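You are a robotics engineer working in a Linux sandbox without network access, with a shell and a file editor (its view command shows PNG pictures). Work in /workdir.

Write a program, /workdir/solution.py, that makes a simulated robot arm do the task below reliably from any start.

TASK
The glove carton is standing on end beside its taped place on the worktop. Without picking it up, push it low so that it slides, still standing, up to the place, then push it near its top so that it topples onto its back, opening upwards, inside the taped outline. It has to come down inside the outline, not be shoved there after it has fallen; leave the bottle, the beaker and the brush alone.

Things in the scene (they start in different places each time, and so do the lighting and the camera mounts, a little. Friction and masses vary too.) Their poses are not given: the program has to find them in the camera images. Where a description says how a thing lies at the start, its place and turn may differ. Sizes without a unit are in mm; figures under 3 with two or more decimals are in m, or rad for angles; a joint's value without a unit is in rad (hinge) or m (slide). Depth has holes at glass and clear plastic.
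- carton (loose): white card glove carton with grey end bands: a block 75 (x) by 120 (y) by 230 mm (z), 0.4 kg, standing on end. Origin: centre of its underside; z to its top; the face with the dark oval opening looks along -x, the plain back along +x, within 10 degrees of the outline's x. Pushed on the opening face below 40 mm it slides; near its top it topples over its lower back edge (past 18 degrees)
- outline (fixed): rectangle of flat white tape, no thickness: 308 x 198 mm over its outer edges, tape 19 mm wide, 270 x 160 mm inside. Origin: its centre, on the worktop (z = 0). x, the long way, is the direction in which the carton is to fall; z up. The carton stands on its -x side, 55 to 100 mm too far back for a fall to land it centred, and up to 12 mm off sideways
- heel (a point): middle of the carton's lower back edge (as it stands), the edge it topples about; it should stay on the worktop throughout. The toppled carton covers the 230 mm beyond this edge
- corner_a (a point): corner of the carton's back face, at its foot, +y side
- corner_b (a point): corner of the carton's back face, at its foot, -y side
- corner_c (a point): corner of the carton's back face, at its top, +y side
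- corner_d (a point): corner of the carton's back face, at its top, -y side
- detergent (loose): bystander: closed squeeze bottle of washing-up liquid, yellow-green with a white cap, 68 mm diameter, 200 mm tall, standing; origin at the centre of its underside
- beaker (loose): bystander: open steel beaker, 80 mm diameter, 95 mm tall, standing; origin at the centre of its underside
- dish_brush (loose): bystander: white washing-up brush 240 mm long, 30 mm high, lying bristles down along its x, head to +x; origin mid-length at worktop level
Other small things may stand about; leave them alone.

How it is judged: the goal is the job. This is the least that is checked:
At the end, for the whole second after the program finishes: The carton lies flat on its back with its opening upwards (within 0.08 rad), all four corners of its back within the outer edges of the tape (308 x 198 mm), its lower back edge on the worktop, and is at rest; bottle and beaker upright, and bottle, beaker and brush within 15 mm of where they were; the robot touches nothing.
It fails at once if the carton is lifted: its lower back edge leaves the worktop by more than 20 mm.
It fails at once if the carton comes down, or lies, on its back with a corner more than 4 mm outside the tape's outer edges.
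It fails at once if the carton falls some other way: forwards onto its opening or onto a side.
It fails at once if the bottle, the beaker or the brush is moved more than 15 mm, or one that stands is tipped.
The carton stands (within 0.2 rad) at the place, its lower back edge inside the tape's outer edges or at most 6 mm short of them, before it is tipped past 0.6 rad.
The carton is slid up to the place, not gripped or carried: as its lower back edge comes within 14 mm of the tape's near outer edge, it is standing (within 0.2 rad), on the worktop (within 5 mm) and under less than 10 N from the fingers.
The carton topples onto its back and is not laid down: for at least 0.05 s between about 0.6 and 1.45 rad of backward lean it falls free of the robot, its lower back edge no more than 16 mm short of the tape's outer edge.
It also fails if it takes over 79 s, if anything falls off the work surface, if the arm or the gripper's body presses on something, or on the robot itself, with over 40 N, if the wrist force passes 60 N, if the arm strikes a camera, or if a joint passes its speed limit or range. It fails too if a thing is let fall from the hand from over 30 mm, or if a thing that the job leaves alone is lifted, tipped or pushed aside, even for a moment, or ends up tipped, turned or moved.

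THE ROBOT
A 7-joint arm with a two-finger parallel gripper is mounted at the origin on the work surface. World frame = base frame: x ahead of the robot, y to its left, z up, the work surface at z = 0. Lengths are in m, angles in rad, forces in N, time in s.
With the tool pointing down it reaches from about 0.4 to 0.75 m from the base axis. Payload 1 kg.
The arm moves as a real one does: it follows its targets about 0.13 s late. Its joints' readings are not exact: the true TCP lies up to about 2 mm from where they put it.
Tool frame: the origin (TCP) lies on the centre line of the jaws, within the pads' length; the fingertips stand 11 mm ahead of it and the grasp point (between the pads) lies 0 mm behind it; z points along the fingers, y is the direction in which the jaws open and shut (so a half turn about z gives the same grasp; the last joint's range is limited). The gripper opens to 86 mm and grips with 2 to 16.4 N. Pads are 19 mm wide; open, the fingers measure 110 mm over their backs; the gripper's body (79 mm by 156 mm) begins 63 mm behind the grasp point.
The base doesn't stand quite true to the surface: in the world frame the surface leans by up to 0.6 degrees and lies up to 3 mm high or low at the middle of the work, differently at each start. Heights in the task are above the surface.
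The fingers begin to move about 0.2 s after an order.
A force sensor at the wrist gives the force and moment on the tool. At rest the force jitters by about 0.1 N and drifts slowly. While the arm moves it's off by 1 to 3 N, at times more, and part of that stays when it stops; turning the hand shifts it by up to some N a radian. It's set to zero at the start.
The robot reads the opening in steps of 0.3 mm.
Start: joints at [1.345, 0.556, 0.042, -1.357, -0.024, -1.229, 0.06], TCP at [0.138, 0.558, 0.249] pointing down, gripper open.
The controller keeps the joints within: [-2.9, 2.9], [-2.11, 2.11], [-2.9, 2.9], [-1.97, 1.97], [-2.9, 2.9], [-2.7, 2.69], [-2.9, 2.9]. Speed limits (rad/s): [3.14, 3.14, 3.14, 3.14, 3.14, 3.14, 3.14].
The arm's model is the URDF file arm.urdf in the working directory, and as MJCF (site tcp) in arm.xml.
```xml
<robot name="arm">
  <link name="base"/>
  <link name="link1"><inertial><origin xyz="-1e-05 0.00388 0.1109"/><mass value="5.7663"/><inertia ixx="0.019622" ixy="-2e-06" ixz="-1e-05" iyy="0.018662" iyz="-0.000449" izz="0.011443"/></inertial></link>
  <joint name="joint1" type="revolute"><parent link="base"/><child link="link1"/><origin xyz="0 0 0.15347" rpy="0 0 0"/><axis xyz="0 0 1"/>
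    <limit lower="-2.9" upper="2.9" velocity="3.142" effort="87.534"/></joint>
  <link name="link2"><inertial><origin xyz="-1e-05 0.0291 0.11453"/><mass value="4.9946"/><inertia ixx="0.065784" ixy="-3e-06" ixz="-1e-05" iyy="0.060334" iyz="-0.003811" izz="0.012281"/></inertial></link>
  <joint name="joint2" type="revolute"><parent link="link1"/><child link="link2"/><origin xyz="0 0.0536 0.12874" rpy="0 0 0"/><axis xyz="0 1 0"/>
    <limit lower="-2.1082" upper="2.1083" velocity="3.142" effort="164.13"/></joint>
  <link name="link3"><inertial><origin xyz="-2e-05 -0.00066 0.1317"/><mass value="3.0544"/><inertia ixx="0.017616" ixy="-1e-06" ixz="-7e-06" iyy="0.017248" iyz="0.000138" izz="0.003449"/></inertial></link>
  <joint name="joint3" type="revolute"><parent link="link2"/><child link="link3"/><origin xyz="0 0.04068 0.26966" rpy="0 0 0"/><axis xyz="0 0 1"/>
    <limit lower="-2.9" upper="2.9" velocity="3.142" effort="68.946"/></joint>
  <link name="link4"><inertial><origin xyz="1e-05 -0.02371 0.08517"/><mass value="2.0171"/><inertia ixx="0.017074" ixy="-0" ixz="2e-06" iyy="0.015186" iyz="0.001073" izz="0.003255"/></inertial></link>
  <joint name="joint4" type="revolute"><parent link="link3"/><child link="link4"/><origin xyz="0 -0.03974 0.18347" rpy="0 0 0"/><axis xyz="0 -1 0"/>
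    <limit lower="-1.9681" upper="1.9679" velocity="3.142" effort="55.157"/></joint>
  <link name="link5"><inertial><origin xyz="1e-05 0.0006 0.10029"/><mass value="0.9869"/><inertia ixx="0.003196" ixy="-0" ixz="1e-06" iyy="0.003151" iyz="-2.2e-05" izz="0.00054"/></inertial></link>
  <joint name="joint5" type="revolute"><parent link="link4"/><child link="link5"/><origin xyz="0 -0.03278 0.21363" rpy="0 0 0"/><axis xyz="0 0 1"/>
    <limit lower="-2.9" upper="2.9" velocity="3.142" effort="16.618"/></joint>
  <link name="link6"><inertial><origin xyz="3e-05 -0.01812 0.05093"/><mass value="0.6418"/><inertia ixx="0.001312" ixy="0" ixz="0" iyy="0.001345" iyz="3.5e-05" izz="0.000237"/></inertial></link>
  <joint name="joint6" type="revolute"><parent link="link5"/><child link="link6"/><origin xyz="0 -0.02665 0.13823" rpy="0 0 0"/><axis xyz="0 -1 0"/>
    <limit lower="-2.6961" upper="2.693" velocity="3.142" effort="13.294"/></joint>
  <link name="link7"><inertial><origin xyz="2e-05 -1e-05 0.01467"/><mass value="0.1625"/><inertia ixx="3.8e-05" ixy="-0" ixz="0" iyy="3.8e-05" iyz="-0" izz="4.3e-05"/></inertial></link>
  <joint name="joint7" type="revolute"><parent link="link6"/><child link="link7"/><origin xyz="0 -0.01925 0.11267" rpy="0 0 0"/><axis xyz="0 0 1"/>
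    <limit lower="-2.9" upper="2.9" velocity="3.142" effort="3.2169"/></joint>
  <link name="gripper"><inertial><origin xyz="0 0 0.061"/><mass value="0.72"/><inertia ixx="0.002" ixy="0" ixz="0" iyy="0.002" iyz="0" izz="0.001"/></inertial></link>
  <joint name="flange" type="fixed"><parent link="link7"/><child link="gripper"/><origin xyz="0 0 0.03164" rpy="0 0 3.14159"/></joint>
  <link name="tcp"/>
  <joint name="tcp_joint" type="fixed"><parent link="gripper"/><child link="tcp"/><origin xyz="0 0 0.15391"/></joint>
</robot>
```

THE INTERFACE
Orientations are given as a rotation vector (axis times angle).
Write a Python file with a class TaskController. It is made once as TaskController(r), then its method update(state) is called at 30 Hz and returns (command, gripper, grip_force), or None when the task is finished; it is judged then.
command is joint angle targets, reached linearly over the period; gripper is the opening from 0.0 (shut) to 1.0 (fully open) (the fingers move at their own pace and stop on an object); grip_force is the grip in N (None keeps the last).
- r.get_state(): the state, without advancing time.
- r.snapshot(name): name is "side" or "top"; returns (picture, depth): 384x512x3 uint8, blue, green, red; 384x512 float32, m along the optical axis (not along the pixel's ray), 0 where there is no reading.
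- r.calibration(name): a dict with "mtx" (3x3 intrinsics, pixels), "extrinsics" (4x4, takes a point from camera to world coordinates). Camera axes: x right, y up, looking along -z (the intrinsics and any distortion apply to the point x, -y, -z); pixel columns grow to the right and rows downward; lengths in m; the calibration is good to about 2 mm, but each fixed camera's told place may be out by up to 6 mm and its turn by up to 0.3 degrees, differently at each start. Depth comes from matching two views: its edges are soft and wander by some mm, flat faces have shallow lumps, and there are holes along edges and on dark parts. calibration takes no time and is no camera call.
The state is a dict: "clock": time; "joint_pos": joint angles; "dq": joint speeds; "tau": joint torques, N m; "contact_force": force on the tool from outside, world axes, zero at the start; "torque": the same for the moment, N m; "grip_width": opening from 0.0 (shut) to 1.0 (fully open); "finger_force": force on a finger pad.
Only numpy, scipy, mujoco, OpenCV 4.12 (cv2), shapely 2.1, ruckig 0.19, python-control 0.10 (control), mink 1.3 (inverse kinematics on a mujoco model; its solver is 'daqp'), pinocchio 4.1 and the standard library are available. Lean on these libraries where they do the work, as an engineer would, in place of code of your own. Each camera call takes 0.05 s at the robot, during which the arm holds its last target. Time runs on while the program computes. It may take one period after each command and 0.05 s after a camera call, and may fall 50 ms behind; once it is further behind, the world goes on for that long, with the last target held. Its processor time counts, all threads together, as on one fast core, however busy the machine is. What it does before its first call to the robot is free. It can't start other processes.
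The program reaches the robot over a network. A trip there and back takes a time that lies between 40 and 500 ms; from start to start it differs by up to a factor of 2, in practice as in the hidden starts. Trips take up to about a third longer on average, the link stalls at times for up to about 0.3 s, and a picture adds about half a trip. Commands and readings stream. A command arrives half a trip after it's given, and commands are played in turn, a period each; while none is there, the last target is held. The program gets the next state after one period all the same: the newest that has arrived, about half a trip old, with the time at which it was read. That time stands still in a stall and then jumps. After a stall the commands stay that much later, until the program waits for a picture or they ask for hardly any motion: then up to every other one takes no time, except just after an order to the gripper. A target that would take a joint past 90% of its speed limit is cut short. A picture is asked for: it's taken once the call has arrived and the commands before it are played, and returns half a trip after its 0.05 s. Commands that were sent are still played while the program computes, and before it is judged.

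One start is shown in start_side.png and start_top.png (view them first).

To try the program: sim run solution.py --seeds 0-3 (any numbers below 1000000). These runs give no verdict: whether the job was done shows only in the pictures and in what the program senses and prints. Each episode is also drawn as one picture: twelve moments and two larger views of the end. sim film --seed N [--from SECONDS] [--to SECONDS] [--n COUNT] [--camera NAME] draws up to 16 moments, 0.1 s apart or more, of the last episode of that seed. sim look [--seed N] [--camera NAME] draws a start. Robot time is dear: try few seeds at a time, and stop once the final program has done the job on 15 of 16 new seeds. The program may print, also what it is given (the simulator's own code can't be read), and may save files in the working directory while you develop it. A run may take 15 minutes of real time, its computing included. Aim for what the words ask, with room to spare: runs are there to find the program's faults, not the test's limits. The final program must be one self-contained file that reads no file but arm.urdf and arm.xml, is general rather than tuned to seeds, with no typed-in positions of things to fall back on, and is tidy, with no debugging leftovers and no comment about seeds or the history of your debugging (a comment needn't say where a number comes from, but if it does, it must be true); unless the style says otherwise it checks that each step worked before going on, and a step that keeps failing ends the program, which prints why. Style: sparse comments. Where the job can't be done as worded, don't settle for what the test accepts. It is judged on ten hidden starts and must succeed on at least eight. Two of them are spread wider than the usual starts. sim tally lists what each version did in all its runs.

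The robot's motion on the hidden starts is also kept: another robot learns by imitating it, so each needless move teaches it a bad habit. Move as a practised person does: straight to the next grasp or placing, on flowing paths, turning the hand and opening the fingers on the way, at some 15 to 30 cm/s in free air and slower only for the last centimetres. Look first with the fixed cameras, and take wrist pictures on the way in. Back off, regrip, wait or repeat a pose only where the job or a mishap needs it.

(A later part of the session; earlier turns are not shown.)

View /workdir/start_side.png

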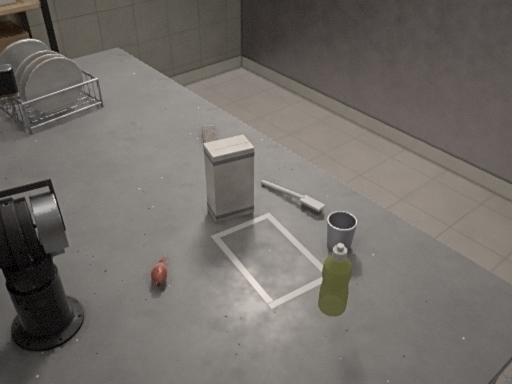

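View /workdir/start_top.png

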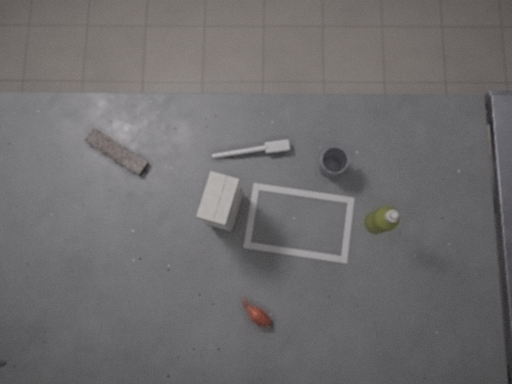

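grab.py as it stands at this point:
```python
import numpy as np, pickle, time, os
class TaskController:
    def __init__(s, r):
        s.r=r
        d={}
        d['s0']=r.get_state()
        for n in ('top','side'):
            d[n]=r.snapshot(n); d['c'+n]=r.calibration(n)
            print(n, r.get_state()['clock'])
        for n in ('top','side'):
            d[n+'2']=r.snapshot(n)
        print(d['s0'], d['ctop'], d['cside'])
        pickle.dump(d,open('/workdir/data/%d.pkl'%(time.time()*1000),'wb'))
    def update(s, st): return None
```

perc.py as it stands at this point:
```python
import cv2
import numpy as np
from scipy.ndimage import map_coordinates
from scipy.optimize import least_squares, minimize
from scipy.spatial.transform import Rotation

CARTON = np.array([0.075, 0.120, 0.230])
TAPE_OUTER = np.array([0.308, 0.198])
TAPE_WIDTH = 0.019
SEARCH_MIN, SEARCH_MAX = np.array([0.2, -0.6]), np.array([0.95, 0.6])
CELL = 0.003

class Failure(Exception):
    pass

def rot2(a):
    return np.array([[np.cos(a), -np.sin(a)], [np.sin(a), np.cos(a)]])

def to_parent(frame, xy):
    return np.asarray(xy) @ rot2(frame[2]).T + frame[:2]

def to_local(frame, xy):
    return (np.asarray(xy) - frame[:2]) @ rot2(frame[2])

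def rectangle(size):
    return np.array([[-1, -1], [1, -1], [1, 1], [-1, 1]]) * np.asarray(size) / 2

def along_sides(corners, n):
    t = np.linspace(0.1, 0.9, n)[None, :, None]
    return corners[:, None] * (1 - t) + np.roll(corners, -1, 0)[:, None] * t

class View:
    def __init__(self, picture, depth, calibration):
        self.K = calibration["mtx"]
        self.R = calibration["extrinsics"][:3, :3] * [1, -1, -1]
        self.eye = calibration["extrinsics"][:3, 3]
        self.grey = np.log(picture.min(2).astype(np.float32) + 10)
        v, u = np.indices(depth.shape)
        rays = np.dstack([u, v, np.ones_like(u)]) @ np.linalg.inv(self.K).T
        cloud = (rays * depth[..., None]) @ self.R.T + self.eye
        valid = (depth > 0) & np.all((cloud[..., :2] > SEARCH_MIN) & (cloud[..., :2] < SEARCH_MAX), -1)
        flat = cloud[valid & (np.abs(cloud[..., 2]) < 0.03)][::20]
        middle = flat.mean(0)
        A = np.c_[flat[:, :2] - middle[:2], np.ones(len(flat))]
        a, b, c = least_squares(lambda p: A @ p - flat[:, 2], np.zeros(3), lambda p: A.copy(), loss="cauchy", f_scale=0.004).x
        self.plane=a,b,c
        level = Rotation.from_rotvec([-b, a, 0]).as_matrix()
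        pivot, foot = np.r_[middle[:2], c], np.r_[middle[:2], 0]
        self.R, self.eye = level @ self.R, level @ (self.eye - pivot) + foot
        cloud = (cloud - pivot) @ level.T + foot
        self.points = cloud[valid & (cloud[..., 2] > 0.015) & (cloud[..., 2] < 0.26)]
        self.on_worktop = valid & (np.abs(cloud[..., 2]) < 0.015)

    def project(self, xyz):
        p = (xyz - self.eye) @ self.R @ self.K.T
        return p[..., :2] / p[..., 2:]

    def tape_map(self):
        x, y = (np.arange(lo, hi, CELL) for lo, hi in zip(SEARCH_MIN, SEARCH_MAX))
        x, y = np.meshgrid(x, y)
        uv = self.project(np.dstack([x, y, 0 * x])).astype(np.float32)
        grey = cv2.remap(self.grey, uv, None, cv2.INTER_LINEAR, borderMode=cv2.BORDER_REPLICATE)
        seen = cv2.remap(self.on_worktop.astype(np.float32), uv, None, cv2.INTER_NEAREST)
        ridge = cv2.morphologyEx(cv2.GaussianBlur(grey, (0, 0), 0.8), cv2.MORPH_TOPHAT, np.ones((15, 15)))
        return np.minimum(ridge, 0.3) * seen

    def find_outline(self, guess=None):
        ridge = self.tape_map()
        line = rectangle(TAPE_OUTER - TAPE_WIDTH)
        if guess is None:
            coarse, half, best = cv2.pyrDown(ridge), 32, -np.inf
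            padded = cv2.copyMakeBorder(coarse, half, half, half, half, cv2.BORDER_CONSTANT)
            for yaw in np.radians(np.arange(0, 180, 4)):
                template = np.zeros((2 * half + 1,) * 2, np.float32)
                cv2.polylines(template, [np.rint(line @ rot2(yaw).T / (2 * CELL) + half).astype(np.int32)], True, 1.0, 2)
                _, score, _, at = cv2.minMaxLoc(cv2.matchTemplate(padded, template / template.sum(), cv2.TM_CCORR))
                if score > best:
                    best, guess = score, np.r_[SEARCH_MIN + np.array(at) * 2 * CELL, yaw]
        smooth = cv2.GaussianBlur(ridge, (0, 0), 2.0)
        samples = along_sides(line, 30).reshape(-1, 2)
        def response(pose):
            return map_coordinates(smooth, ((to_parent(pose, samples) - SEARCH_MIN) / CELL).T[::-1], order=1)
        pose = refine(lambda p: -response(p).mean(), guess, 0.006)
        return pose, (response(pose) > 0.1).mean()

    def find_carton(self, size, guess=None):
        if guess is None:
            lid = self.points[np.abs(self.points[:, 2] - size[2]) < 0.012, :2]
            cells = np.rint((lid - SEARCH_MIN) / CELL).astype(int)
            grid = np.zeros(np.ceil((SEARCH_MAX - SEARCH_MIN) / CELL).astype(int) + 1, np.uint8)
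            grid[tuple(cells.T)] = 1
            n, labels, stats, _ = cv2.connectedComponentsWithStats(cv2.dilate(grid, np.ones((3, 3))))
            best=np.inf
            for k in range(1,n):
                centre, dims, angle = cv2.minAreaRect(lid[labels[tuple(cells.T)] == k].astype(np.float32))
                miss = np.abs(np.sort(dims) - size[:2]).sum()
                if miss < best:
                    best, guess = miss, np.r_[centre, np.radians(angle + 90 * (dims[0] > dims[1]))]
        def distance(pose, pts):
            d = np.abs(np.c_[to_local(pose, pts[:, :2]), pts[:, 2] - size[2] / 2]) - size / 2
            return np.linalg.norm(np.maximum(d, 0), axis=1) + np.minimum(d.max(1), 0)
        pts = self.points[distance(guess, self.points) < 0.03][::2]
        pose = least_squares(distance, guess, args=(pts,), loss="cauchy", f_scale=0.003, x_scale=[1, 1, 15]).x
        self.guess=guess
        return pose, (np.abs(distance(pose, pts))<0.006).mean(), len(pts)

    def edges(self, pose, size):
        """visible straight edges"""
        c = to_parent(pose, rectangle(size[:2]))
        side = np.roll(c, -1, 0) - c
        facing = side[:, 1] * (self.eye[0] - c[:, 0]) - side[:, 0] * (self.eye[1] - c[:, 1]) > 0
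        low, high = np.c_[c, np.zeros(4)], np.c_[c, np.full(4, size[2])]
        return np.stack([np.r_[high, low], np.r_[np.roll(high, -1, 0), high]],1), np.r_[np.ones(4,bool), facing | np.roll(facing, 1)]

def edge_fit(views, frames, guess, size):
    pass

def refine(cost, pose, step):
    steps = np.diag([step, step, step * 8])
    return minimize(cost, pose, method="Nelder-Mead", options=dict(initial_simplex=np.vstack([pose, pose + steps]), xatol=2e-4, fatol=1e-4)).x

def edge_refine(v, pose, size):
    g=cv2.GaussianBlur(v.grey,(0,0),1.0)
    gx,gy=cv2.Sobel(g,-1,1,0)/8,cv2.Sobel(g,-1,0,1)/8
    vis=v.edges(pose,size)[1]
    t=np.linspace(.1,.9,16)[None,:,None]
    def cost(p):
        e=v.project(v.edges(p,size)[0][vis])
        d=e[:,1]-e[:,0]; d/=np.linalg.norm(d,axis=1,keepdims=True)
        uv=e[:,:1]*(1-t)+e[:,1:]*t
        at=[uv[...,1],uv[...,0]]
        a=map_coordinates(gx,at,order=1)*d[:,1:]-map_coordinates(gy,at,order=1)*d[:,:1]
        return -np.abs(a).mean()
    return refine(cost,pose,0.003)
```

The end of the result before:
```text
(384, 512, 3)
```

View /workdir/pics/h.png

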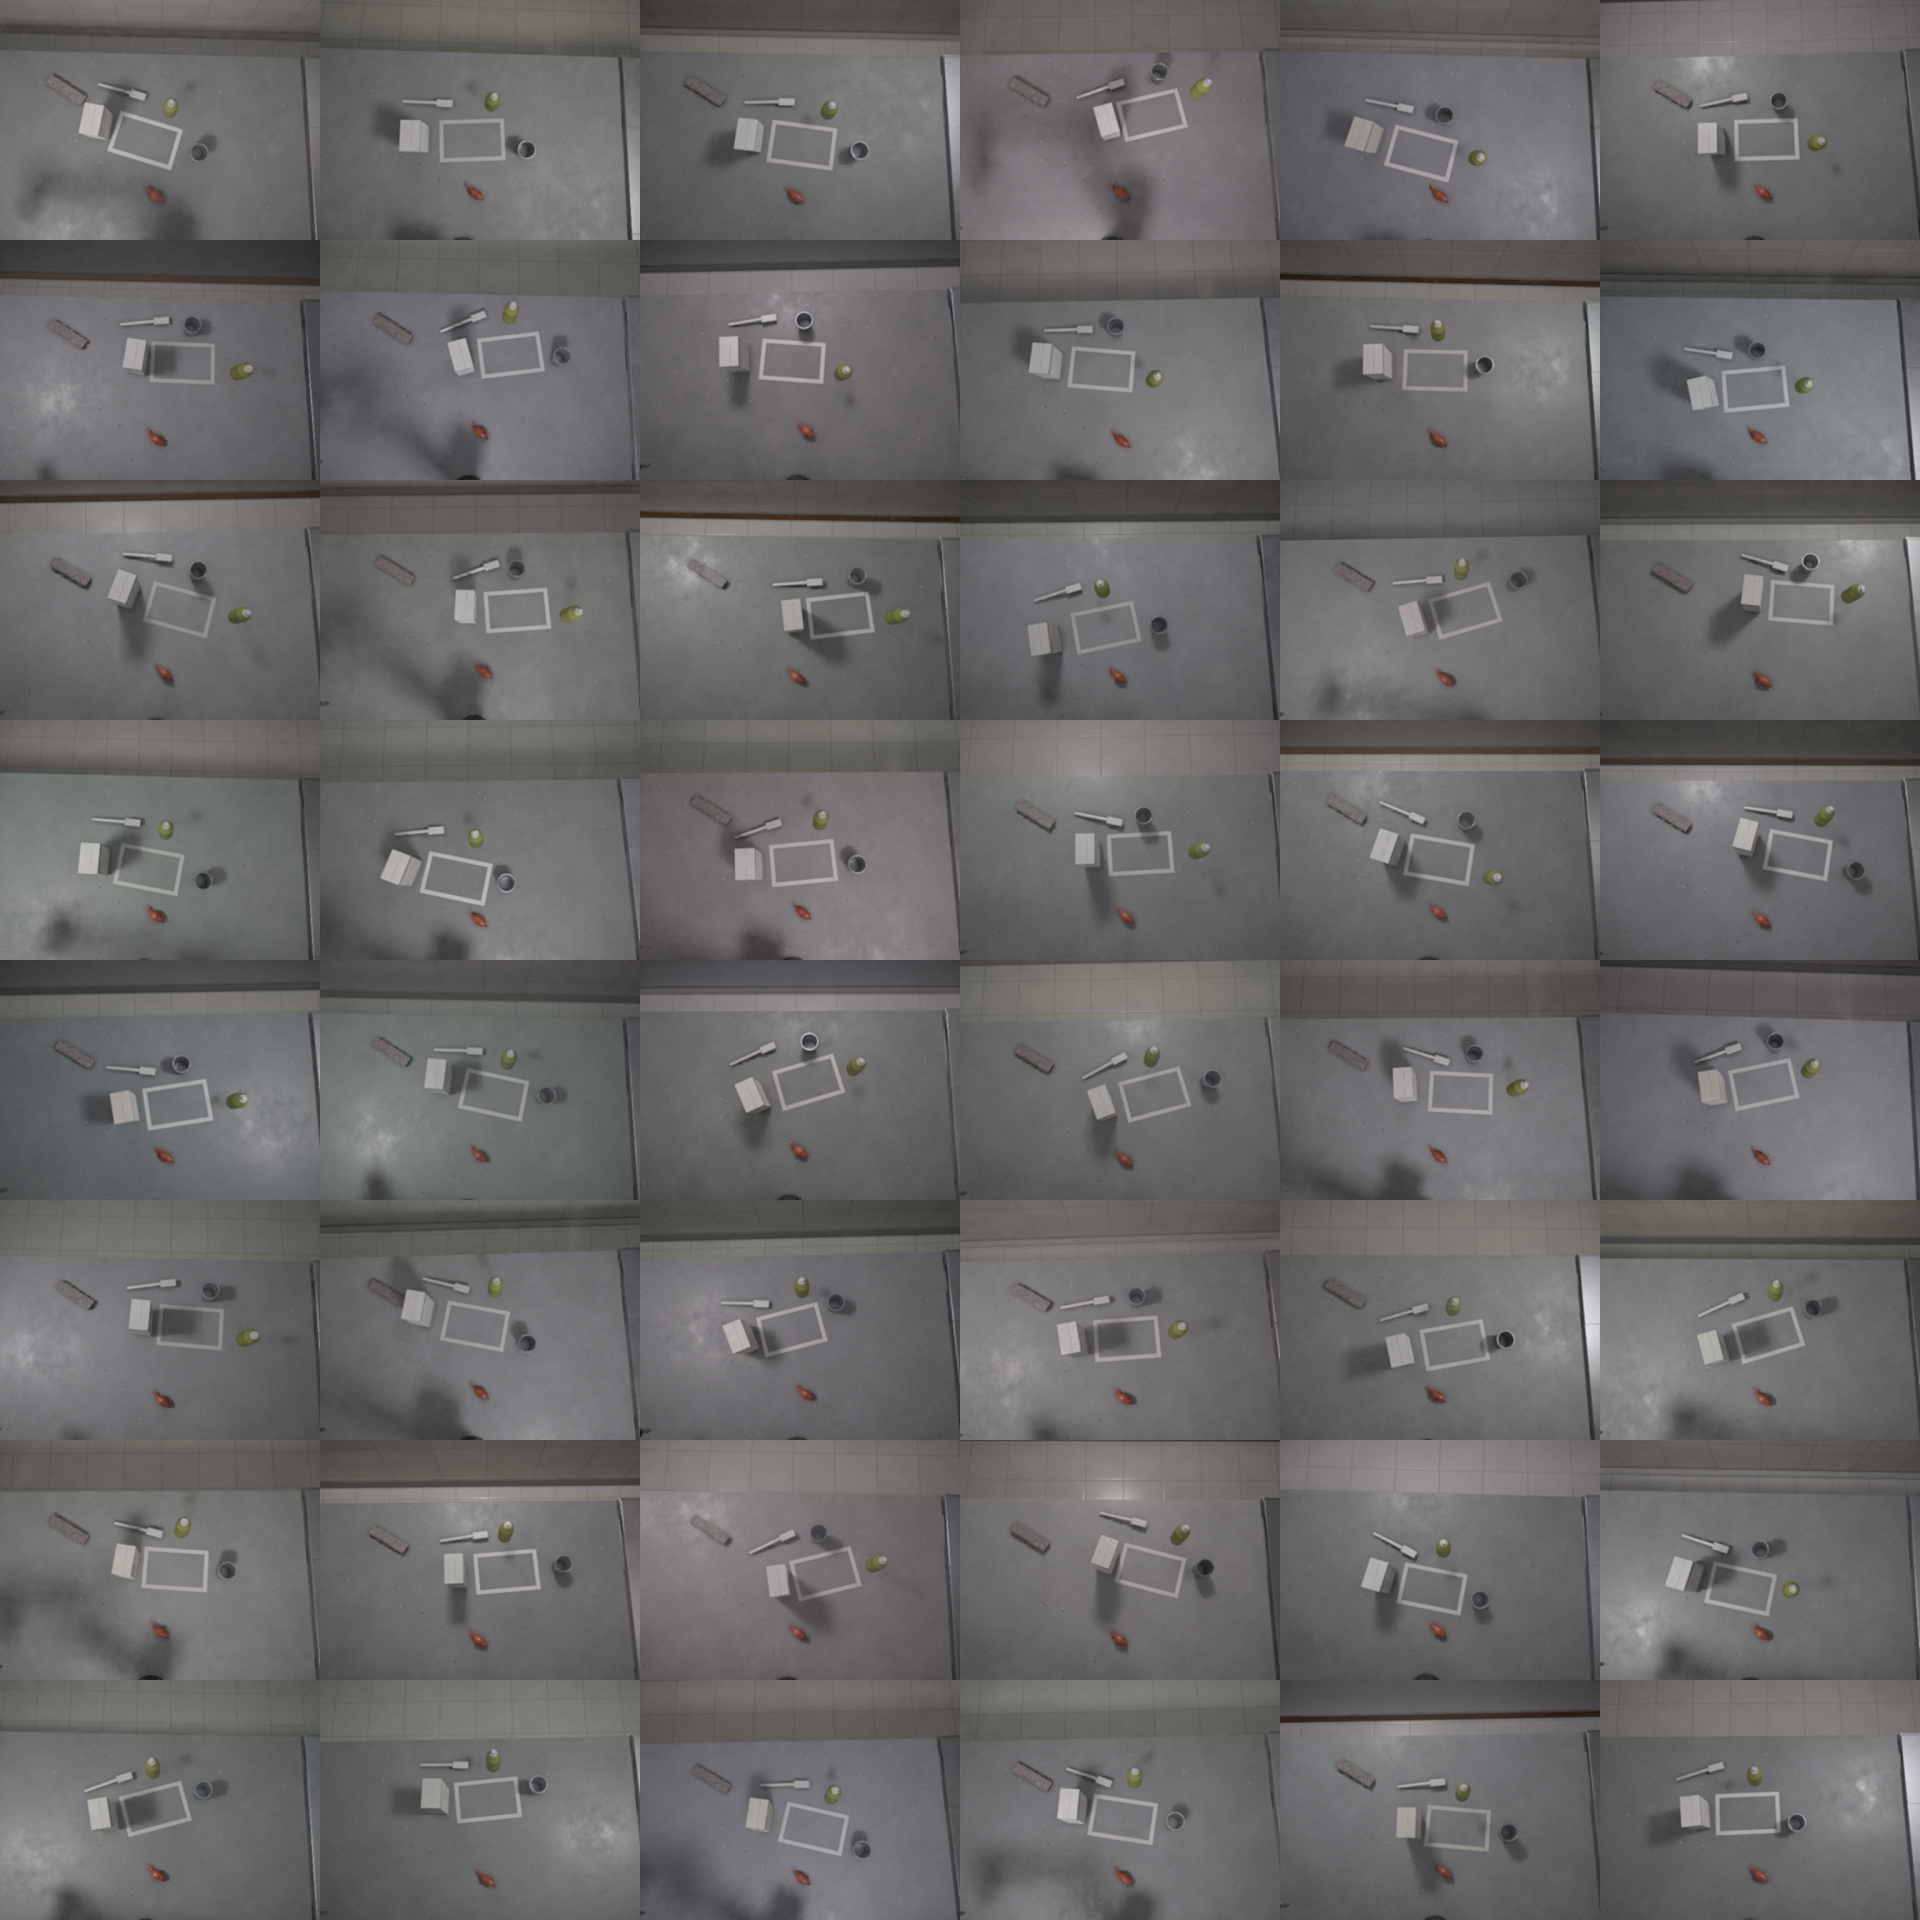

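```bash
cd /workdir; sim run grab.py --seeds 131,100 | grep seed; cat > t2.py <<'E'
import pickle,glob
from perc import *
np.set_printoptions(precision=0,suppress=True,linewidth=150)
S=np.array([1000,1000,57.3])
d=pickle.load(open(sorted(glob.glob('data/*.pkl'))[0],'rb'))
cal=d['ctop']; E=cal['extrinsics']; E[:3,3]=[.415,-.069,1.29]; E[:3,:3]=Rotation.from_euler('zy',[-np.pi/2,-.16]).as_matrix()
v,u=np.indices((384,512)); rays=np.dstack([u,v,np.ones_like(u)])@np.linalg.inv(cal['mtx']).T@(E[:3,:3]*[1,-1,-1]).T
dep=(-1.29/rays[...,2]).astype('f4')
out=[]
for f in sorted(glob.glob('looks/*.png')):
    o,q=View(cv2.imread(f),dep,cal).find_outline(); o[2]-=np.pi
    c=to_parent(o,[-.23,0]); w=to_parent(o,[-.5,0]); w2=to_parent(o,[-.41,0])
    print(f,o*S,'%.2f'%q,c*1000,'%.0f %.0f %.0f'%(np.hypot(*c)*1000,np.hypot(*w)*1000,np.hypot(*w2)*1000))
ims=[]
for f in sorted(glob.glob('data/*.pkl'))[-2:]:
    d=pickle.load(open(f,'rb')); im=np.full((600,600,3),255,'u1')
    for n,col in (('top',(255,0,0)),('side',(0,0,255))):
        v=View(*d[n],d['c'+n]); o,_=v.find_outline(); c,_,_=v.find_carton(CARTON,None if n=='top' else c); o[2]-=np.pi
        if np.cos(c[2]-o[2])<0:c[2]+=np.pi
        print(o*S,c*S)
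        p=to_local(c,v.points[:,:2]); k=(p[:,0]<-.06)&(p[:,0]>-.3)&(abs(p[:,1])<.2); print(np.percentile(v.points[k,2],[50,90,100])*1000 if k.any() else None)
        for x,y in p: cv2.circle(im,(int(400+x*1000),int(300-y*1000)),1,col,-1)
    ims.append(np.vstack([im,cv2.resize(d['top'][0][50:250,50:250],(600,600))]))
cv2.imwrite('pics/h.png',np.hstack(ims))
E
python3 t2.py
```

View /workdir/pics/h.png

```text
seed 131: ran (2.65 s)
seed 100: ran (2.83 s)
looks/100.png [ 523.   17. -107.] 1.00 [589. 238.] 635 832 761
looks/101.png [523. -14. -88.] 1.00 [516. 216.] 559 702 646
looks/102.png [500. -62. -98.] 1.00 [532. 166.] 557 715 654
looks/103.png [ 646. -205.  -77.] 1.00 [593.  19.] 593 601 585
looks/104.png [ 462.   35. -105.] 1.00 [519. 258.] 580 784 711
looks/105.png [526. -83. -88.] 1.00 [520. 147.] 541 661 610
looks/106.png [ 607. -160.  -92.] 1.00 [617.  69.] 621 714 672
looks/107.png [ 645. -199.  -83.] 1.00 [617.  29.] 618 656 631
looks/108.png [615. -15. -95.] 1.00 [633. 214.] 668 813 757
looks/109.png [576.  36. -95.] 1.00 [594. 265.] 651 816 754
looks/110.png [571. -29. -91.] 0.92 [576. 201.] 610 749 694
looks/111.png [482. -29. -85.] 1.00 [461. 200.] 503 641 585
looks/112.png [ 575. -146. -106.] 0.92 [637.  75.] 642 785 729
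looks/113.png [ 570. -229.  -86.] 1.00 [555.   0.] 555 600 572
looks/114.png [ 547. -242.  -84.] 1.00 [521. -14.] 522 554 528
looks/115.png [489.  16. -78.] 1.00 [443. 241.] 504 637 583
looks/116.png [ 570. -172.  -74.] 1.00 [506.  49.] 508 528 506
looks/117.png [ 608. -251.  -94.] 0.97 [625. -22.] 625 691 657
looks/118.png [ 480.    0. -101.] 0.98 [524. 226.] 571 756 688
looks/119.png [ 438.   59. -102.] 1.00 [485. 284.] 562 769 695
looks/120.png [510. -67. -84.] 1.00 [488. 162.] 514 631 581
looks/121.png [ 556. -149.  -87.] 1.00 [542.  81.] 548 632 592
looks/122.png [ 526.  -48. -100.] 1.00 [566. 178.] 593 756 694
looks/123.png [ 549. -234. -101.] 1.00 [591.  -8.] 591 691 647
looks/124.png [ 502. -135.  -81.] 1.00 [467.  93.] 476 556 515
looks/125.png [ 550. -117. -102.] 1.00 [598. 107.] 608 753 697
looks/126.png [611. -92. -73.] 0.98 [545. 129.] 560 608 579
looks/127.png [ 552. -216.  -75.] 1.00 [493.   6.] 493 501 481
looks/128.png [ 560. -151.  -93.] 1.00 [572.  79.] 577 682 636
looks/129.png [599. -68. -78.] 1.00 [553. 157.] 575 652 614
looks/130.png [ 587. -198.  -95.] 1.00 [607.  31.] 607 698 657
looks/131.png [ 591.  -29. -100.] 1.00 [633. 197.] 663 824 764
looks/132.png [575. -12. -75.] 1.00 [518. 211.] 559 652 610
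looks/133.png [531. -84. -86.] 1.00 [514. 145.] 534 646 598
looks/134.png [ 501. -121.  -80.] 0.98 [461. 105.] 473 556 514
looks/135.png [549. -91. -73.] 1.00 [483. 130.] 500 562 527
looks/136.png [ 575. -125.  -94.] 1.00 [591. 104.] 600 715 666
looks/137.png [ 565. -179.  -85.] 1.00 [545.  50.] 547 612 577
looks/138.png [ 555. -172.  -76.] 0.98 [500.  51.] 502 536 509
looks/139.png [ 571. -199. -105.] 0.93 [631.  23.] 631 755 705
looks/140.png [ 483.  -16. -101.] 1.00 [528. 210.] 568 750 683
looks/141.png [ 483.   39. -102.] 1.00 [531. 264.] 593 789 718
looks/142.png [579. -28. -75.] 1.00 [520. 194.] 555 641 600
looks/143.png [621. -88. -84.] 1.00 [597. 141.] 614 701 661
looks/144.png [ 483. -117. -103.] 1.00 [534. 107.] 545 700 640
looks/145.png [527. -66. -99.] 1.00 [562. 161.] 585 739 680
looks/146.png [ 486. -136.  -95.] 0.93 [506.  93.] 515 642 589
looks/147.png [556.   7. -88.] 1.00 [546. 237.] 595 736 681
[ 583.  -30. -102.] [646. 212. 259.]
[ 25.  32. 162.]
[ 586.  -32. -102.] [651. 207. 261.]
[ 47. 174. 215.]
[ 520.   -1. -106.] [578. 199. 263.]
[ 23.  28. 145.]
[ 515.    6. -106.] [574. 204. 266.]
[ 27. 196. 207.]
```

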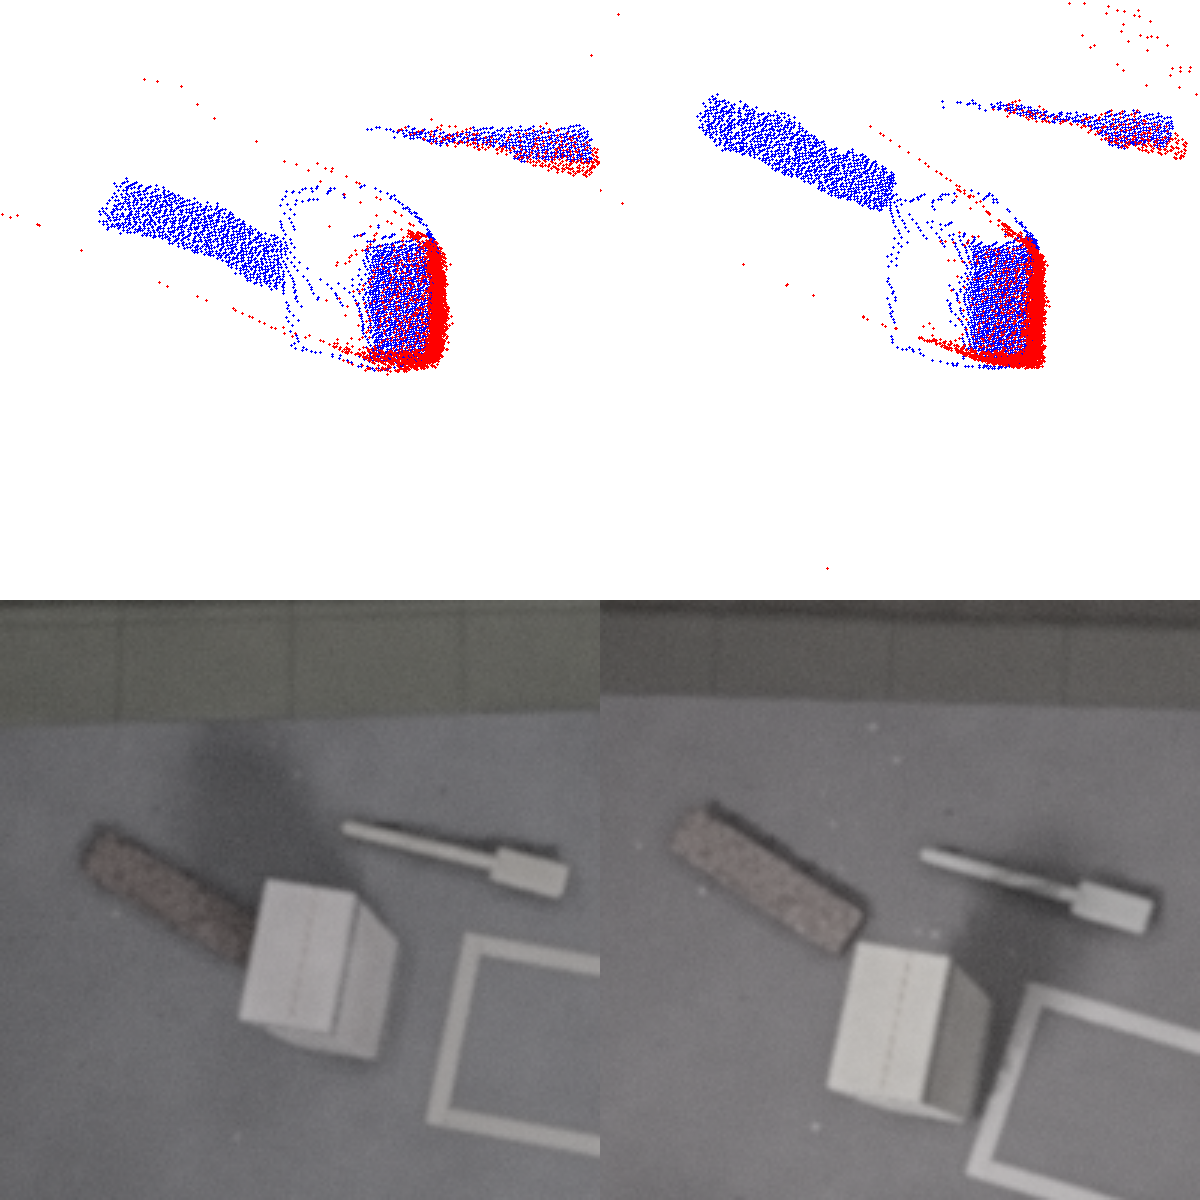

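```bash
cd /workdir; cat > solution.py <<'E'
"""Slide the glove carton up to its taped outline, then topple it onto its back inside.

Both pushes use the two fingertips held apart, so that the carton squares itself to the hand.
A planar pose is (x, y, yaw); the carton's is that of its centre, with x the way it is to fall.
"""
import cv2
import mink
import mujoco
import numpy as np
from scipy.interpolate import BSpline
from scipy.ndimage import map_coordinates, uniform_filter1d
from scipy.optimize import least_squares, minimize
from scipy.spatial.transform import Rotation

RATE = 30
CAMERAS = ("top", "side")

STANDING = np.array([0.075, 0.120, 0.230])
LYING = STANDING[::-1]
TAPE_OUTER = np.array([0.308, 0.198])
TAPE_WIDTH = 0.019
LANDING_SKID = 0.0
PLACE = np.array([-(STANDING[0] + STANDING[2]) / 2 - LANDING_SKID, 0.0, 0.0])
GOOD_MARGIN, LEAST_MARGIN = 0.022, 0.008

SEARCH_MIN, SEARCH_MAX = np.array([0.2, -0.6]), np.array([0.95, 0.6])
CELL = 0.003

FULL_OPENING, FINGER_THICKNESS, PAD_WIDTH, TIP_AHEAD = 0.086, 0.012, 0.019, 0.011
TILT = np.radians(32)  # fingertips lead, to keep the gripper's body off the carton
TIP_LEAD = TIP_AHEAD * np.sin(TILT) + PAD_WIDTH / 2 * np.cos(TILT)
SLIDE_HEIGHT, TOPPLE_HEIGHT = 0.031, 0.205
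TOPPLE_ANGLE = np.radians(25)
WRIST_REACH = (0.48, 0.78)

FREE_SPEED, SLIDE_SPEED, TOPPLE_SPEED, ACCELERATION = 0.28, 0.07, 0.09, 0.6
FORCE_LIMIT = 20.0
ATTEMPTS = 3


class Failure(Exception):
    pass


def rot2(angle):
    return np.array([[np.cos(angle), -np.sin(angle)], [np.sin(angle), np.cos(angle)]])


def to_parent(frame, xy):
    return np.asarray(xy) @ rot2(frame[2]).T + frame[:2]


def to_local(frame, xy):
    return (np.asarray(xy) - frame[:2]) @ rot2(frame[2])


def compose(frame, pose):
    return np.r_[to_parent(frame, pose[:2]), frame[2] + pose[2]]


def relative(frame, pose):
    """Pose of a rectangle in a frame, taking the half turn that lies nearer the frame's x."""
    return np.r_[to_local(frame, pose[:2]), (pose[2] - frame[2] + np.pi / 2) % np.pi - np.pi / 2]


def rectangle(size):
    return np.array([[-1, -1], [1, -1], [1, 1], [-1, 1]]) * np.asarray(size[:2]) / 2


def along(starts, ends, count):
    share = np.linspace(0.1, 0.9, count)[:, None]
    return starts[:, None] * (1 - share) + ends[:, None] * share


def refine(cost, pose, step):
    simplex = np.vstack([pose, pose + np.diag([step, step, 8 * step])])
    options = dict(initial_simplex=simplex, xatol=2e-4, fatol=1e-4)
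    return minimize(cost, pose, method="Nelder-Mead", options=options).x


def fallen(carton):
    return compose(carton, [-PLACE[0], 0, 0])


def margin(lying):
    """Least distance from the lying carton's corners in to the tape's outer edges."""
    return (TAPE_OUTER / 2 - np.abs(to_parent(lying, rectangle(LYING)))).min()


class View:
    """One picture with its depth, levelled so that the worktop is z = 0."""

    def __init__(self, picture, depth, calibration):
        self.intrinsics = calibration["mtx"]
        axes = calibration["extrinsics"][:3, :3] * [1, -1, -1]
        eye = calibration["extrinsics"][:3, 3]
        self.brightness = np.log(picture.min(2).astype(np.float32) + 10)

        v, u = np.indices(depth.shape)
        rays = np.dstack([u, v, np.ones_like(u)]) @ np.linalg.inv(self.intrinsics).T
        cloud = (rays * depth[..., None]) @ axes.T + eye
        valid = (depth > 0) & np.all((cloud[..., :2] > SEARCH_MIN) & (cloud[..., :2] < SEARCH_MAX), -1)

        flat = cloud[valid & (np.abs(cloud[..., 2]) < 0.03)][::20]
        if len(flat) < 100:
            raise Failure("the worktop is not in view")
        middle = np.r_[flat[:, :2].mean(0), 0]
        design = np.c_[flat[:, :2] - middle[:2], np.ones(len(flat))]
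        slope_x, slope_y, height = least_squares(
            lambda p: design @ p - flat[:, 2], np.zeros(3), loss="cauchy", f_scale=0.004).x
        level = Rotation.from_rotvec([-slope_y, slope_x, 0]).as_matrix()
        shift = middle - level @ (middle + [0, 0, height])
        self.axes, self.eye = level @ axes, level @ eye + shift
        cloud = cloud @ level.T + shift

        self.heights = np.where(valid, cloud[..., 2], -1.0)
        self.points = cloud[(self.heights > 0.015) & (self.heights < STANDING[2] + 0.03)]

    def project(self, xyz):
        p = (xyz - self.eye) @ self.axes @ self.intrinsics.T
        return p[..., :2] / p[..., 2:]

    @staticmethod
    def sample(image, uv, order=1):
        return map_coordinates(image, [uv[..., 1], uv[..., 0]], order=order)

    def tape_map(self):
        """Plan view of narrow bright stripes on the worktop."""
        x, y = np.meshgrid(*(np.arange(lo, hi, CELL) for lo, hi in zip(SEARCH_MIN, SEARCH_MAX)))
        uv = self.project(np.dstack([x, y, np.zeros_like(x)])).astype(np.float32)
        plan = cv2.remap(self.brightness, uv, None, cv2.INTER_LINEAR, borderMode=cv2.BORDER_REPLICATE)
        bare = cv2.remap(np.float32(np.abs(self.heights) < 0.015), uv, None, cv2.INTER_NEAREST)
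        stripes = cv2.morphologyEx(cv2.GaussianBlur(plan, (0, 0), 0.8), cv2.MORPH_TOPHAT, np.ones((15, 15)))
        return np.minimum(stripes, 0.3) * bare

    def find_outline(self):
        stripes = self.tape_map()
        corners = rectangle(TAPE_OUTER - TAPE_WIDTH)
        half, best, guess = 32, -np.inf, None
        coarse = np.pad(cv2.pyrDown(stripes), half)
        for yaw in np.radians(np.arange(0, 180, 4)):
            template = np.zeros((2 * half + 1, 2 * half + 1), np.float32)
            polygon = np.rint(corners @ rot2(yaw).T / (2 * CELL) + half).astype(np.int32)
            cv2.polylines(template, [polygon], True, 1.0, 2)
            _, score, _, at = cv2.minMaxLoc(cv2.matchTemplate(coarse, template / template.sum(), cv2.TM_CCORR))
            if score > best:
                best, guess = score, np.r_[SEARCH_MIN + 2 * CELL * np.array(at), yaw]

        smooth = cv2.GaussianBlur(stripes, (0, 0), 2.0)
        centre_line = along(corners, np.roll(corners, -1, 0), 30)

        def response(pose):
            return self.sample(smooth, (to_parent(pose, centre_line) - SEARCH_MIN) / CELL)

        pose = refine(lambda p: -response(p).mean(), guess, 0.006)
        return pose if (response(pose) > 0.08).mean() > 0.65 else None

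    def guess_carton(self):
        """The patch at the standing carton's height that is nearest the size of its top."""
        lid = np.uint8(np.abs(self.heights - STANDING[2]) < 0.012)
        count, labels, stats, _ = cv2.connectedComponentsWithStats(lid)
        best, guess = 0.05, None
        for label in range(1, count):
            if stats[label, cv2.CC_STAT_AREA] < 150:
                continue
            v, u = np.nonzero(labels == label)
            rays = np.c_[u, v, np.ones_like(u)] @ np.linalg.inv(self.intrinsics).T @ self.axes.T
            xy = self.eye[:2] + rays[:, :2] * (STANDING[2] - self.eye[2]) / rays[:, 2:]
            centre, sides, angle = cv2.minAreaRect(xy.astype(np.float32))
            misfit = np.abs(np.sort(sides) - STANDING[:2]).sum()
            if misfit < best:
                best, guess = misfit, np.r_[centre, np.radians(angle + 90 * (sides[0] > sides[1]))]
        return guess

    def fit_box(self, size, guess):
        """Pose of an upright box near the guess, from depth and then from edges; None if absent."""
        def distance(pose, points):
            d = np.abs(np.c_[to_local(pose, points[:, :2]), points[:, 2] - size[2] / 2]) - size / 2
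            return np.linalg.norm(np.maximum(d, 0), axis=1) + np.minimum(d.max(1), 0)

        if guess is None:
            return None
        near = self.points[distance(guess, self.points) < 0.03][::2]
        if len(near) < 200:
            return None
        pose = least_squares(distance, guess, args=(near,), loss="cauchy", f_scale=0.003, x_scale=[1, 1, 15]).x
        pose = self.align_edges(size, pose)

        grid = np.stack(np.meshgrid(*[np.linspace(-0.4, 0.4, 9)] * 2), -1).reshape(-1, 2) * size[:2]
        lid = self.project(np.c_[to_parent(pose, grid), np.full(len(grid), size[2])])
        seen = np.abs(self.sample(self.heights, lid, order=0) - size[2]) < 0.012
        return pose if seen.mean() > 0.6 else None

    def align_edges(self, size, pose):
        smooth = cv2.GaussianBlur(self.brightness, (0, 0), 1.0)
        down, across = np.gradient(smooth)
        x, y = to_local(pose, self.eye[:2]) / (size[:2] / 2)
        facing = np.array([y < -1, x > 1, y > 1, x < -1])
        visible = facing | np.roll(facing, 1)

        def cost(candidate):
            xy = to_parent(candidate, rectangle(size))
            foot, top = (self.project(np.c_[xy, np.full(4, z)]) for z in (0, size[2]))
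            starts, ends = np.r_[top, foot[visible]], np.r_[np.roll(top, -1, 0), top[visible]]
            run = (ends - starts) / np.linalg.norm(ends - starts, axis=1, keepdims=True)
            uv = along(starts, ends, 16)
            return -np.abs(self.sample(across, uv) * run[:, 1:] - self.sample(down, uv) * run[:, :1]).mean()

        return refine(cost, pose, 0.003)


class Arm:
    """Turns control points of the hand's path into joint targets, one for each period."""

    def __init__(self):
        self.model = mujoco.MjModel.from_xml_path("arm.xml")
        self.model.jnt_range[:] *= 0.98
        self.model.joint("joint4").range[1] = -0.25  # keep the elbow from straightening
        self.limits = [mink.ConfigurationLimit(self.model)]
        self.configuration = mink.Configuration(self.model)
        self.tool = mink.FrameTask("tcp", "site", position_cost=1.0, orientation_cost=0.4)
        self.posture = mink.PostureTask(self.model, cost=[0, 0, 3e-3, 0, 0, 0, 0])
        self.posture.set_target(np.zeros(7))
        data = self.configuration.data
        self.shoulder = np.array([0, 0, data.body("link2").xpos[2]])
        self.hand_length = data.site("tcp").xpos[2] - data.body("link6").xpos[2]

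    def pose(self, joints):
        self.configuration.update(joints)
        transform = self.configuration.get_transform_frame_to_world("tcp", "site")
        return transform.translation(), Rotation.from_matrix(transform.rotation().as_matrix())

    def overreach(self, points):
        """How far the wrist would lie outside its comfortable range of distances."""
        wrists = np.array([position - turn.apply([0, 0, self.hand_length]) for position, turn, _ in points])
        reach = np.linalg.norm(wrists - self.shoulder, axis=1)
        return max(reach.max() - WRIST_REACH[1], WRIST_REACH[0] - reach.min(), 0.0)

    def plan(self, joints, points):
        """Follow a B-spline from the given joints by (position, rotation, speed) control points."""
        points = [(*self.pose(joints), points[0][2])] + points
        reference = points[-1][1]
        control = np.array([np.r_[p, (turn * reference.inv()).as_rotvec(), speed] for p, turn, speed in points])
        knots = np.r_[0, 0, 0, np.linspace(0, 1, len(control) - 2), 1, 1, 1]
        curve = BSpline(knots, control, 3)(np.linspace(0, 1, 400))

        path = []
        for row in self.time_curve(curve[:, :6], curve[:, 6]):
            turn = mink.SO3.from_matrix((Rotation.from_rotvec(row[3:]) * reference).as_matrix())
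            self.tool.set_target(mink.SE3.from_rotation_and_translation(turn, row[:3]))
            for _ in range(2):
                step = mink.solve_ik(self.configuration, [self.tool, self.posture], 1.0, "daqp",
                                     damping=2e-4, limits=self.limits)
                self.configuration.integrate_inplace(step, 1.0)
            error = self.tool.compute_error(self.configuration)
            if np.linalg.norm(error[:3]) > 0.003 or np.linalg.norm(error[3:]) > 0.02:
                raise Failure("the push is out of the arm's reach")
            path.append(self.configuration.q)
        return path

    @staticmethod
    def time_curve(poses, speed):
        steps = np.diff(poses, axis=0) * [1, 1, 1, 0.15, 0.15, 0.15]
        lengths = np.linalg.norm(steps, axis=1) + 1e-9
        curvature = np.linalg.norm(np.diff(steps / lengths[:, None], axis=0), axis=1) / lengths[1:]
        squared = np.r_[0, np.minimum(speed[1:-1] ** 2, ACCELERATION / (curvature + 1e-9)), 0]
        gained = 2 * ACCELERATION * np.r_[0, np.cumsum(lengths)]
        squared = np.minimum.accumulate(squared - gained) + gained
        squared = np.minimum.accumulate((squared + gained)[::-1])[::-1] - gained
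        speed = np.sqrt(np.maximum(squared, 0))
        times = np.r_[0, np.cumsum(2 * lengths / (speed[1:] + speed[:-1]))]
        ticks = np.arange(-1, times[-1] * RATE + 3) / RATE
        timed = np.column_stack([np.interp(ticks, times, column) for column in poses.T])
        return uniform_filter1d(timed, 5, axis=0, mode="nearest")


class Pusher:
    """Paths of the hand, given poses of the carton. Lean is sideways, about the push's direction."""

    def __init__(self, lean):
        self.turn = Rotation.from_euler("yx", [np.pi - TILT, lean])
        # A leaning hand holds its fingers closer, so that both tips stay low yet clear the worktop.
        span = min(0.096, 0.018 / max(abs(np.sin(lean)), 1e-6))
        self.opening = (span - 2 * FINGER_THICKNESS) / FULL_OPENING

    def point(self, carton, gap, height, speed):
        xy = to_parent(carton, [-STANDING[0] / 2 - TIP_LEAD - gap, 0])
        return np.r_[xy, height], Rotation.from_euler("z", carton[2]) * self.turn, speed

    def approach(self, carton):
        """Come down steeply and close to the face: the carton may hide things behind it."""
        return [self.point(carton, 0.080, 0.190, FREE_SPEED),
                self.point(carton, 0.032, 0.075, FREE_SPEED),
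                self.point(carton, 0.026, SLIDE_HEIGHT, 0.10),
                self.point(carton, 0.012, SLIDE_HEIGHT, SLIDE_SPEED)]

    def slide(self, carton, goal):
        """The turn and the sideways shift are done early; the last stretch is straight."""
        shares = [[0, 0, 0], [0.2, 0.2, 0.3], [0.4, 0.45, 0.6], [0.6, 0.7, 0.9], [0.8, 0.95, 1], [1, 1, 1]]
        start = relative(goal, carton)
        return [self.point(compose(goal, start * (1 - np.array(share))), 0, SLIDE_HEIGHT, SLIDE_SPEED)
                for share in shares]

    def topple(self, carton):
        """Rise clear of the face, then follow the touched spot's arc about the heel."""
        points = [self.point(carton, 0.022, SLIDE_HEIGHT + 0.010, FREE_SPEED),
                  self.point(carton, 0.034, SLIDE_HEIGHT + 0.060, FREE_SPEED),
                  self.point(carton, 0.034, TOPPLE_HEIGHT - 0.040, FREE_SPEED),
                  self.point(carton, 0.024, TOPPLE_HEIGHT - 0.004, 0.12),
                  self.point(carton, 0.010, TOPPLE_HEIGHT, 0.06)]
        for angle in np.linspace(0, TOPPLE_ANGLE, 6):
            forward, height = rot2(-angle) @ [-STANDING[0], TOPPLE_HEIGHT]
            points.append(self.point(carton, -STANDING[0] - forward, height, TOPPLE_SPEED if angle else 0.06))
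        return points


class TaskController:
    def __init__(self, r):
        self.arm = Arm()
        self.robot = r
        self.state = r.get_state()
        self.joints = np.array(self.state["joint_pos"])
        self.outlines = {}  # the outline as each camera sees it
        self.pusher = None
        self.steps = self.run()

    def update(self, state):
        self.state = state
        try:
            self.joints = next(self.steps)
        except StopIteration:
            return None
        except Failure as failure:
            print(f"Stopped: {failure}.")
            return None
        return self.joints, self.pusher.opening, None

    def run(self):
        outline, carton = self.survey()
        goal = compose(outline, PLACE)
        carton = compose(outline, carton)
        self.pusher = self.choose_pusher(carton, goal)

        yield from self.move(self.pusher.approach(carton) + self.pusher.slide(carton, goal), settle=0.1)
        goal, standing = yield from self.confirm_place(goal)

        yield from self.move(self.pusher.topple(goal), settle=0.6)
        lying = self.observe(LYING, fallen(standing), "lying on its back")
        if margin(lying) < 0:
            raise Failure(f"the carton came down {-1000 * margin(lying):.0f} mm over the tape's outer edge")
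        print(f"Done: the carton lies {1000 * margin(lying):.0f} mm inside the tape's outer edges.")

    def look(self, camera):
        return View(*self.robot.snapshot(camera), self.robot.calibration(camera))

    def survey(self):
        """The outline in the world and the carton in the outline, averaged over the cameras."""
        for _ in range(ATTEMPTS):
            pictures = {camera: self.robot.snapshot(camera) for camera in CAMERAS}
            cartons, guess = {}, None
            for camera, picture in pictures.items():
                view = View(*picture, self.robot.calibration(camera))
                outline = view.find_outline()
                carton = view.fit_box(STANDING, view.guess_carton() if guess is None else guess)
                if outline is None or carton is None:
                    continue
                if to_local(outline, carton[:2])[0] > 0:
                    outline[2] += np.pi
                guess, self.outlines[camera], cartons[camera] = carton, outline, relative(outline, carton)
            if not cartons:
                continue
            outlines = [self.outlines[camera] for camera in cartons]
            offsets = np.array([relative(outlines[0], outline) for outline in outlines])
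            if np.abs(offsets).max() < 0.04:
                return compose(outlines[0], offsets.mean(0)), np.mean(list(cartons.values()), 0)
        raise Failure("the standing carton and the outline were not found")

    def observe(self, size, expected, description):
        """The carton's pose in the outline, from the first camera that sees it."""
        for camera, outline in list(self.outlines.items()) * 2:
            pose = self.look(camera).fit_box(size, compose(outline, expected))
            if pose is not None:
                return relative(outline, pose)
        raise Failure(f"the carton is not seen {description}")

    def choose_pusher(self, carton, goal):
        """The least lean that keeps the whole job within comfortable reach."""
        pushers = [Pusher(np.radians(lean)) for lean in sorted(range(-24, 25, 3), key=abs)]
        return min(pushers, key=lambda p: self.arm.overreach(p.approach(carton)[1:] + p.topple(goal)[::2]))

    def confirm_place(self, goal):
        """Check that a fall from here lands well inside, and push on if not."""
        for pushes_left in reversed(range(ATTEMPTS)):
            standing = self.observe(STANDING, PLACE, "standing at the place")
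            room, ahead = margin(fallen(standing)), PLACE[0] - standing[0]
            if room > GOOD_MARGIN or ahead < -0.004 or not pushes_left:
                break
            forward = max(ahead, 0.008)
            sideways = np.clip(-standing[1], -0.4 * forward, 0.4 * forward)
            start, goal = goal, compose(goal, [forward, sideways, 0])
            yield from self.move(self.pusher.slide(start, goal), settle=0.1)
        if room < LEAST_MARGIN:
            raise Failure("the carton could not be slid to where it would fall inside the outline")
        return goal, standing

    def move(self, points, settle):
        path = self.arm.plan(self.joints, points)
        for joints in path + path[-1:] * round(settle * RATE):
            if np.linalg.norm(self.state["contact_force"]) > FORCE_LIMIT:
                raise Failure("the hand met something that does not give way")
            yield joints
E
cat > k2.py <<'E'
import time
from solution import *
np.set_printoptions(precision=2,suppress=True,linewidth=170)
q0=np.array([1.345, 0.556, 0.042, -1.357, -0.024, -1.229, 0.06])
class R:
    def get_state(s): return dict(joint_pos=q0)
tc=TaskController(R()); arm=tc.arm
rng=np.random.default_rng(0)
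def box(lo,hi): return np.stack(np.meshgrid(*[np.linspace(a,b,7) for a,b in zip(lo,hi)]),-1).reshape(-1,3)
body=box([-.0395,-.078,-.154],[.0395,.078,-.063])
cases=[(.583,-.03,-102,-.25,2),(.583,-.03,-102,-.25,-10),(.62,0,-108,-.25,-10),(.6,.06,-108,-.25,-10),(.65,.05,-105,-.25,-5),(.66,.08,-110,-.25,-10),(.648,.082,-74,-.25,-10),(.45,-.25,-72,-.21,10),(.5,-.25,-72,-.21,10),(.45,-.15,-72,-.21,10),(.42,-.15,-68,-.21,10),(.55,-.1,-90,-.23,0),(.45,.08,-112,-.26,-12),(.68,-.28,-110,-.25,-10)]
for x,y,a,cx,ca in cases:
    o=np.array([x,y,np.radians(a)]); c=compose(o,[cx,.01,np.radians(ca)]); g=compose(o,PLACE)
    t=time.process_time()
    p=tc.choose_pusher(c,g); lean=np.degrees(p.turn.as_euler('yxz'))
    over=arm.overreach(p.approach(c)[1:]+p.topple(g)[::2])
    try:
        A=arm.plan(q0,p.approach(c)+p.slide(c,g)); t=time.process_time()-t; B=arm.plan(A[-1],p.topple(g))
    except Failure as e: print((x,y,a),e,over); continue
    Q=np.array(A+B); cl=[];lo=[];low=[];P=[]
    for q in A:
        pos,r=arm.pose(q); P.append(pos); w=r.apply(body)+pos; lo.append(w[:,2].min())
        l=to_local(c,pos[:2])
        if l[0]<-.0375-TIP_LEAD:
            d=np.abs(np.c_[to_local(c,w[:,:2]),w[:,2]-.115])-STANDING/2; cl.append(np.linalg.norm(np.maximum(d,0),axis=1).min())
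        if pos[2]<.045: low.append(-l[0]-.0375)
    print((x,y,a),'lean %.0f over %.3f T %.1f %.1f cpu %.2f bodyclear %.0f bodylow %.0f lowbehind %.0f'%(np.degrees(np.arcsin(p.turn.apply([0,1,0])[2])),over,len(A)/30,len(B)/30,t,min(cl)*1e3,min(lo)*1e3,max(low)*1e3),'vmax %.2f amax %.1f'%(np.abs(np.diff(Q,axis=0)).max()*30,np.abs(np.diff(Q,2,axis=0)).max()*900),A[-1],Q[:,3].min().round(2),Q[:,3].max().round(2))
E
OMP_NUM_THREADS=1 python3 k2.py
```

```text
(0.583, -0.03, -102) lean 15 over 0.000 T 4.9 2.6 cpu 0.03 bodyclear 14 bodylow 42 lowbehind 41 vmax 0.78 amax 4.9 [ 0.57  1.11 -0.05 -1.19 -0.58 -1.15 -0.43] -1.36 -0.47
(0.583, -0.03, -102) lean 24 over 0.017 T 5.1 2.6 cpu 0.03 bodyclear 14 bodylow 29 lowbehind 41 vmax 3.67 amax 56.5 [ 0.6   1.08 -0.05 -1.33 -0.75 -1.04 -0.18] -1.49 -0.25
(0.62, 0, -108) the push is out of the arm's reach 0.10235839937891578
(0.6, 0.06, -108) the push is out of the arm's reach 0.12162093793230755
(0.65, 0.05, -105) the push is out of the arm's reach 0.11921205227961562
(0.66, 0.08, -110) the push is out of the arm's reach 0.19282453410747658
(0.648, 0.082, -74) lean 6 over 0.000 T 4.5 2.6 cpu 0.03 bodyclear 15 bodylow 55 lowbehind 40 vmax 0.80 amax 5.3 [ 0.73  1.08 -0.05 -1.24 -0.58 -1.06 -0.77] -1.36 -0.43
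(0.45, -0.25, -72) lean -24 over 0.050 T 4.3 2.6 cpu 0.03 bodyclear 14 bodylow 29 lowbehind 40 vmax 1.30 amax 25.7 [ 0.62  0.98 -0.43 -1.93 -0.33 -0.7  -1.41] -1.93 -1.36
(0.5, -0.25, -72) lean -24 over 0.006 T 4.4 2.6 cpu 0.03 bodyclear 14 bodylow 29 lowbehind 40 vmax 0.77 amax 9.1 [ 0.35  0.89 -0.1  -1.88 -0.67 -0.89 -1.17] -1.93 -1.36
(0.45, -0.15, -72) lean -24 over 0.000 T 4.0 2.6 cpu 0.03 bodyclear 16 bodylow 29 lowbehind 40 vmax 0.82 amax 3.9 [ 0.55  0.86 -0.05 -1.91 -0.54 -0.96 -1.05] -1.93 -1.36
(0.42, -0.15, -68) lean -24 over 0.047 T 4.0 2.6 cpu 0.03 bodyclear 13 bodylow 29 lowbehind 40 vmax 1.68 amax 32.1 [ 0.92  1.01 -0.5  -1.93 -0.11 -0.76 -1.45] -1.93 -1.36
(0.55, -0.1, -90) lean 0 over 0.000 T 4.4 2.6 cpu 0.03 bodyclear 16 bodylow 63 lowbehind 40 vmax 0.52 amax 1.7 [ 0.5   0.97 -0.04 -1.5  -0.54 -1.02 -0.73] -1.52 -1.15
(0.45, 0.08, -112) the push is out of the arm's reach 0.05599477847558687
(0.68, -0.28, -110) the push is out of the arm's reach 0.05426700911244475
```

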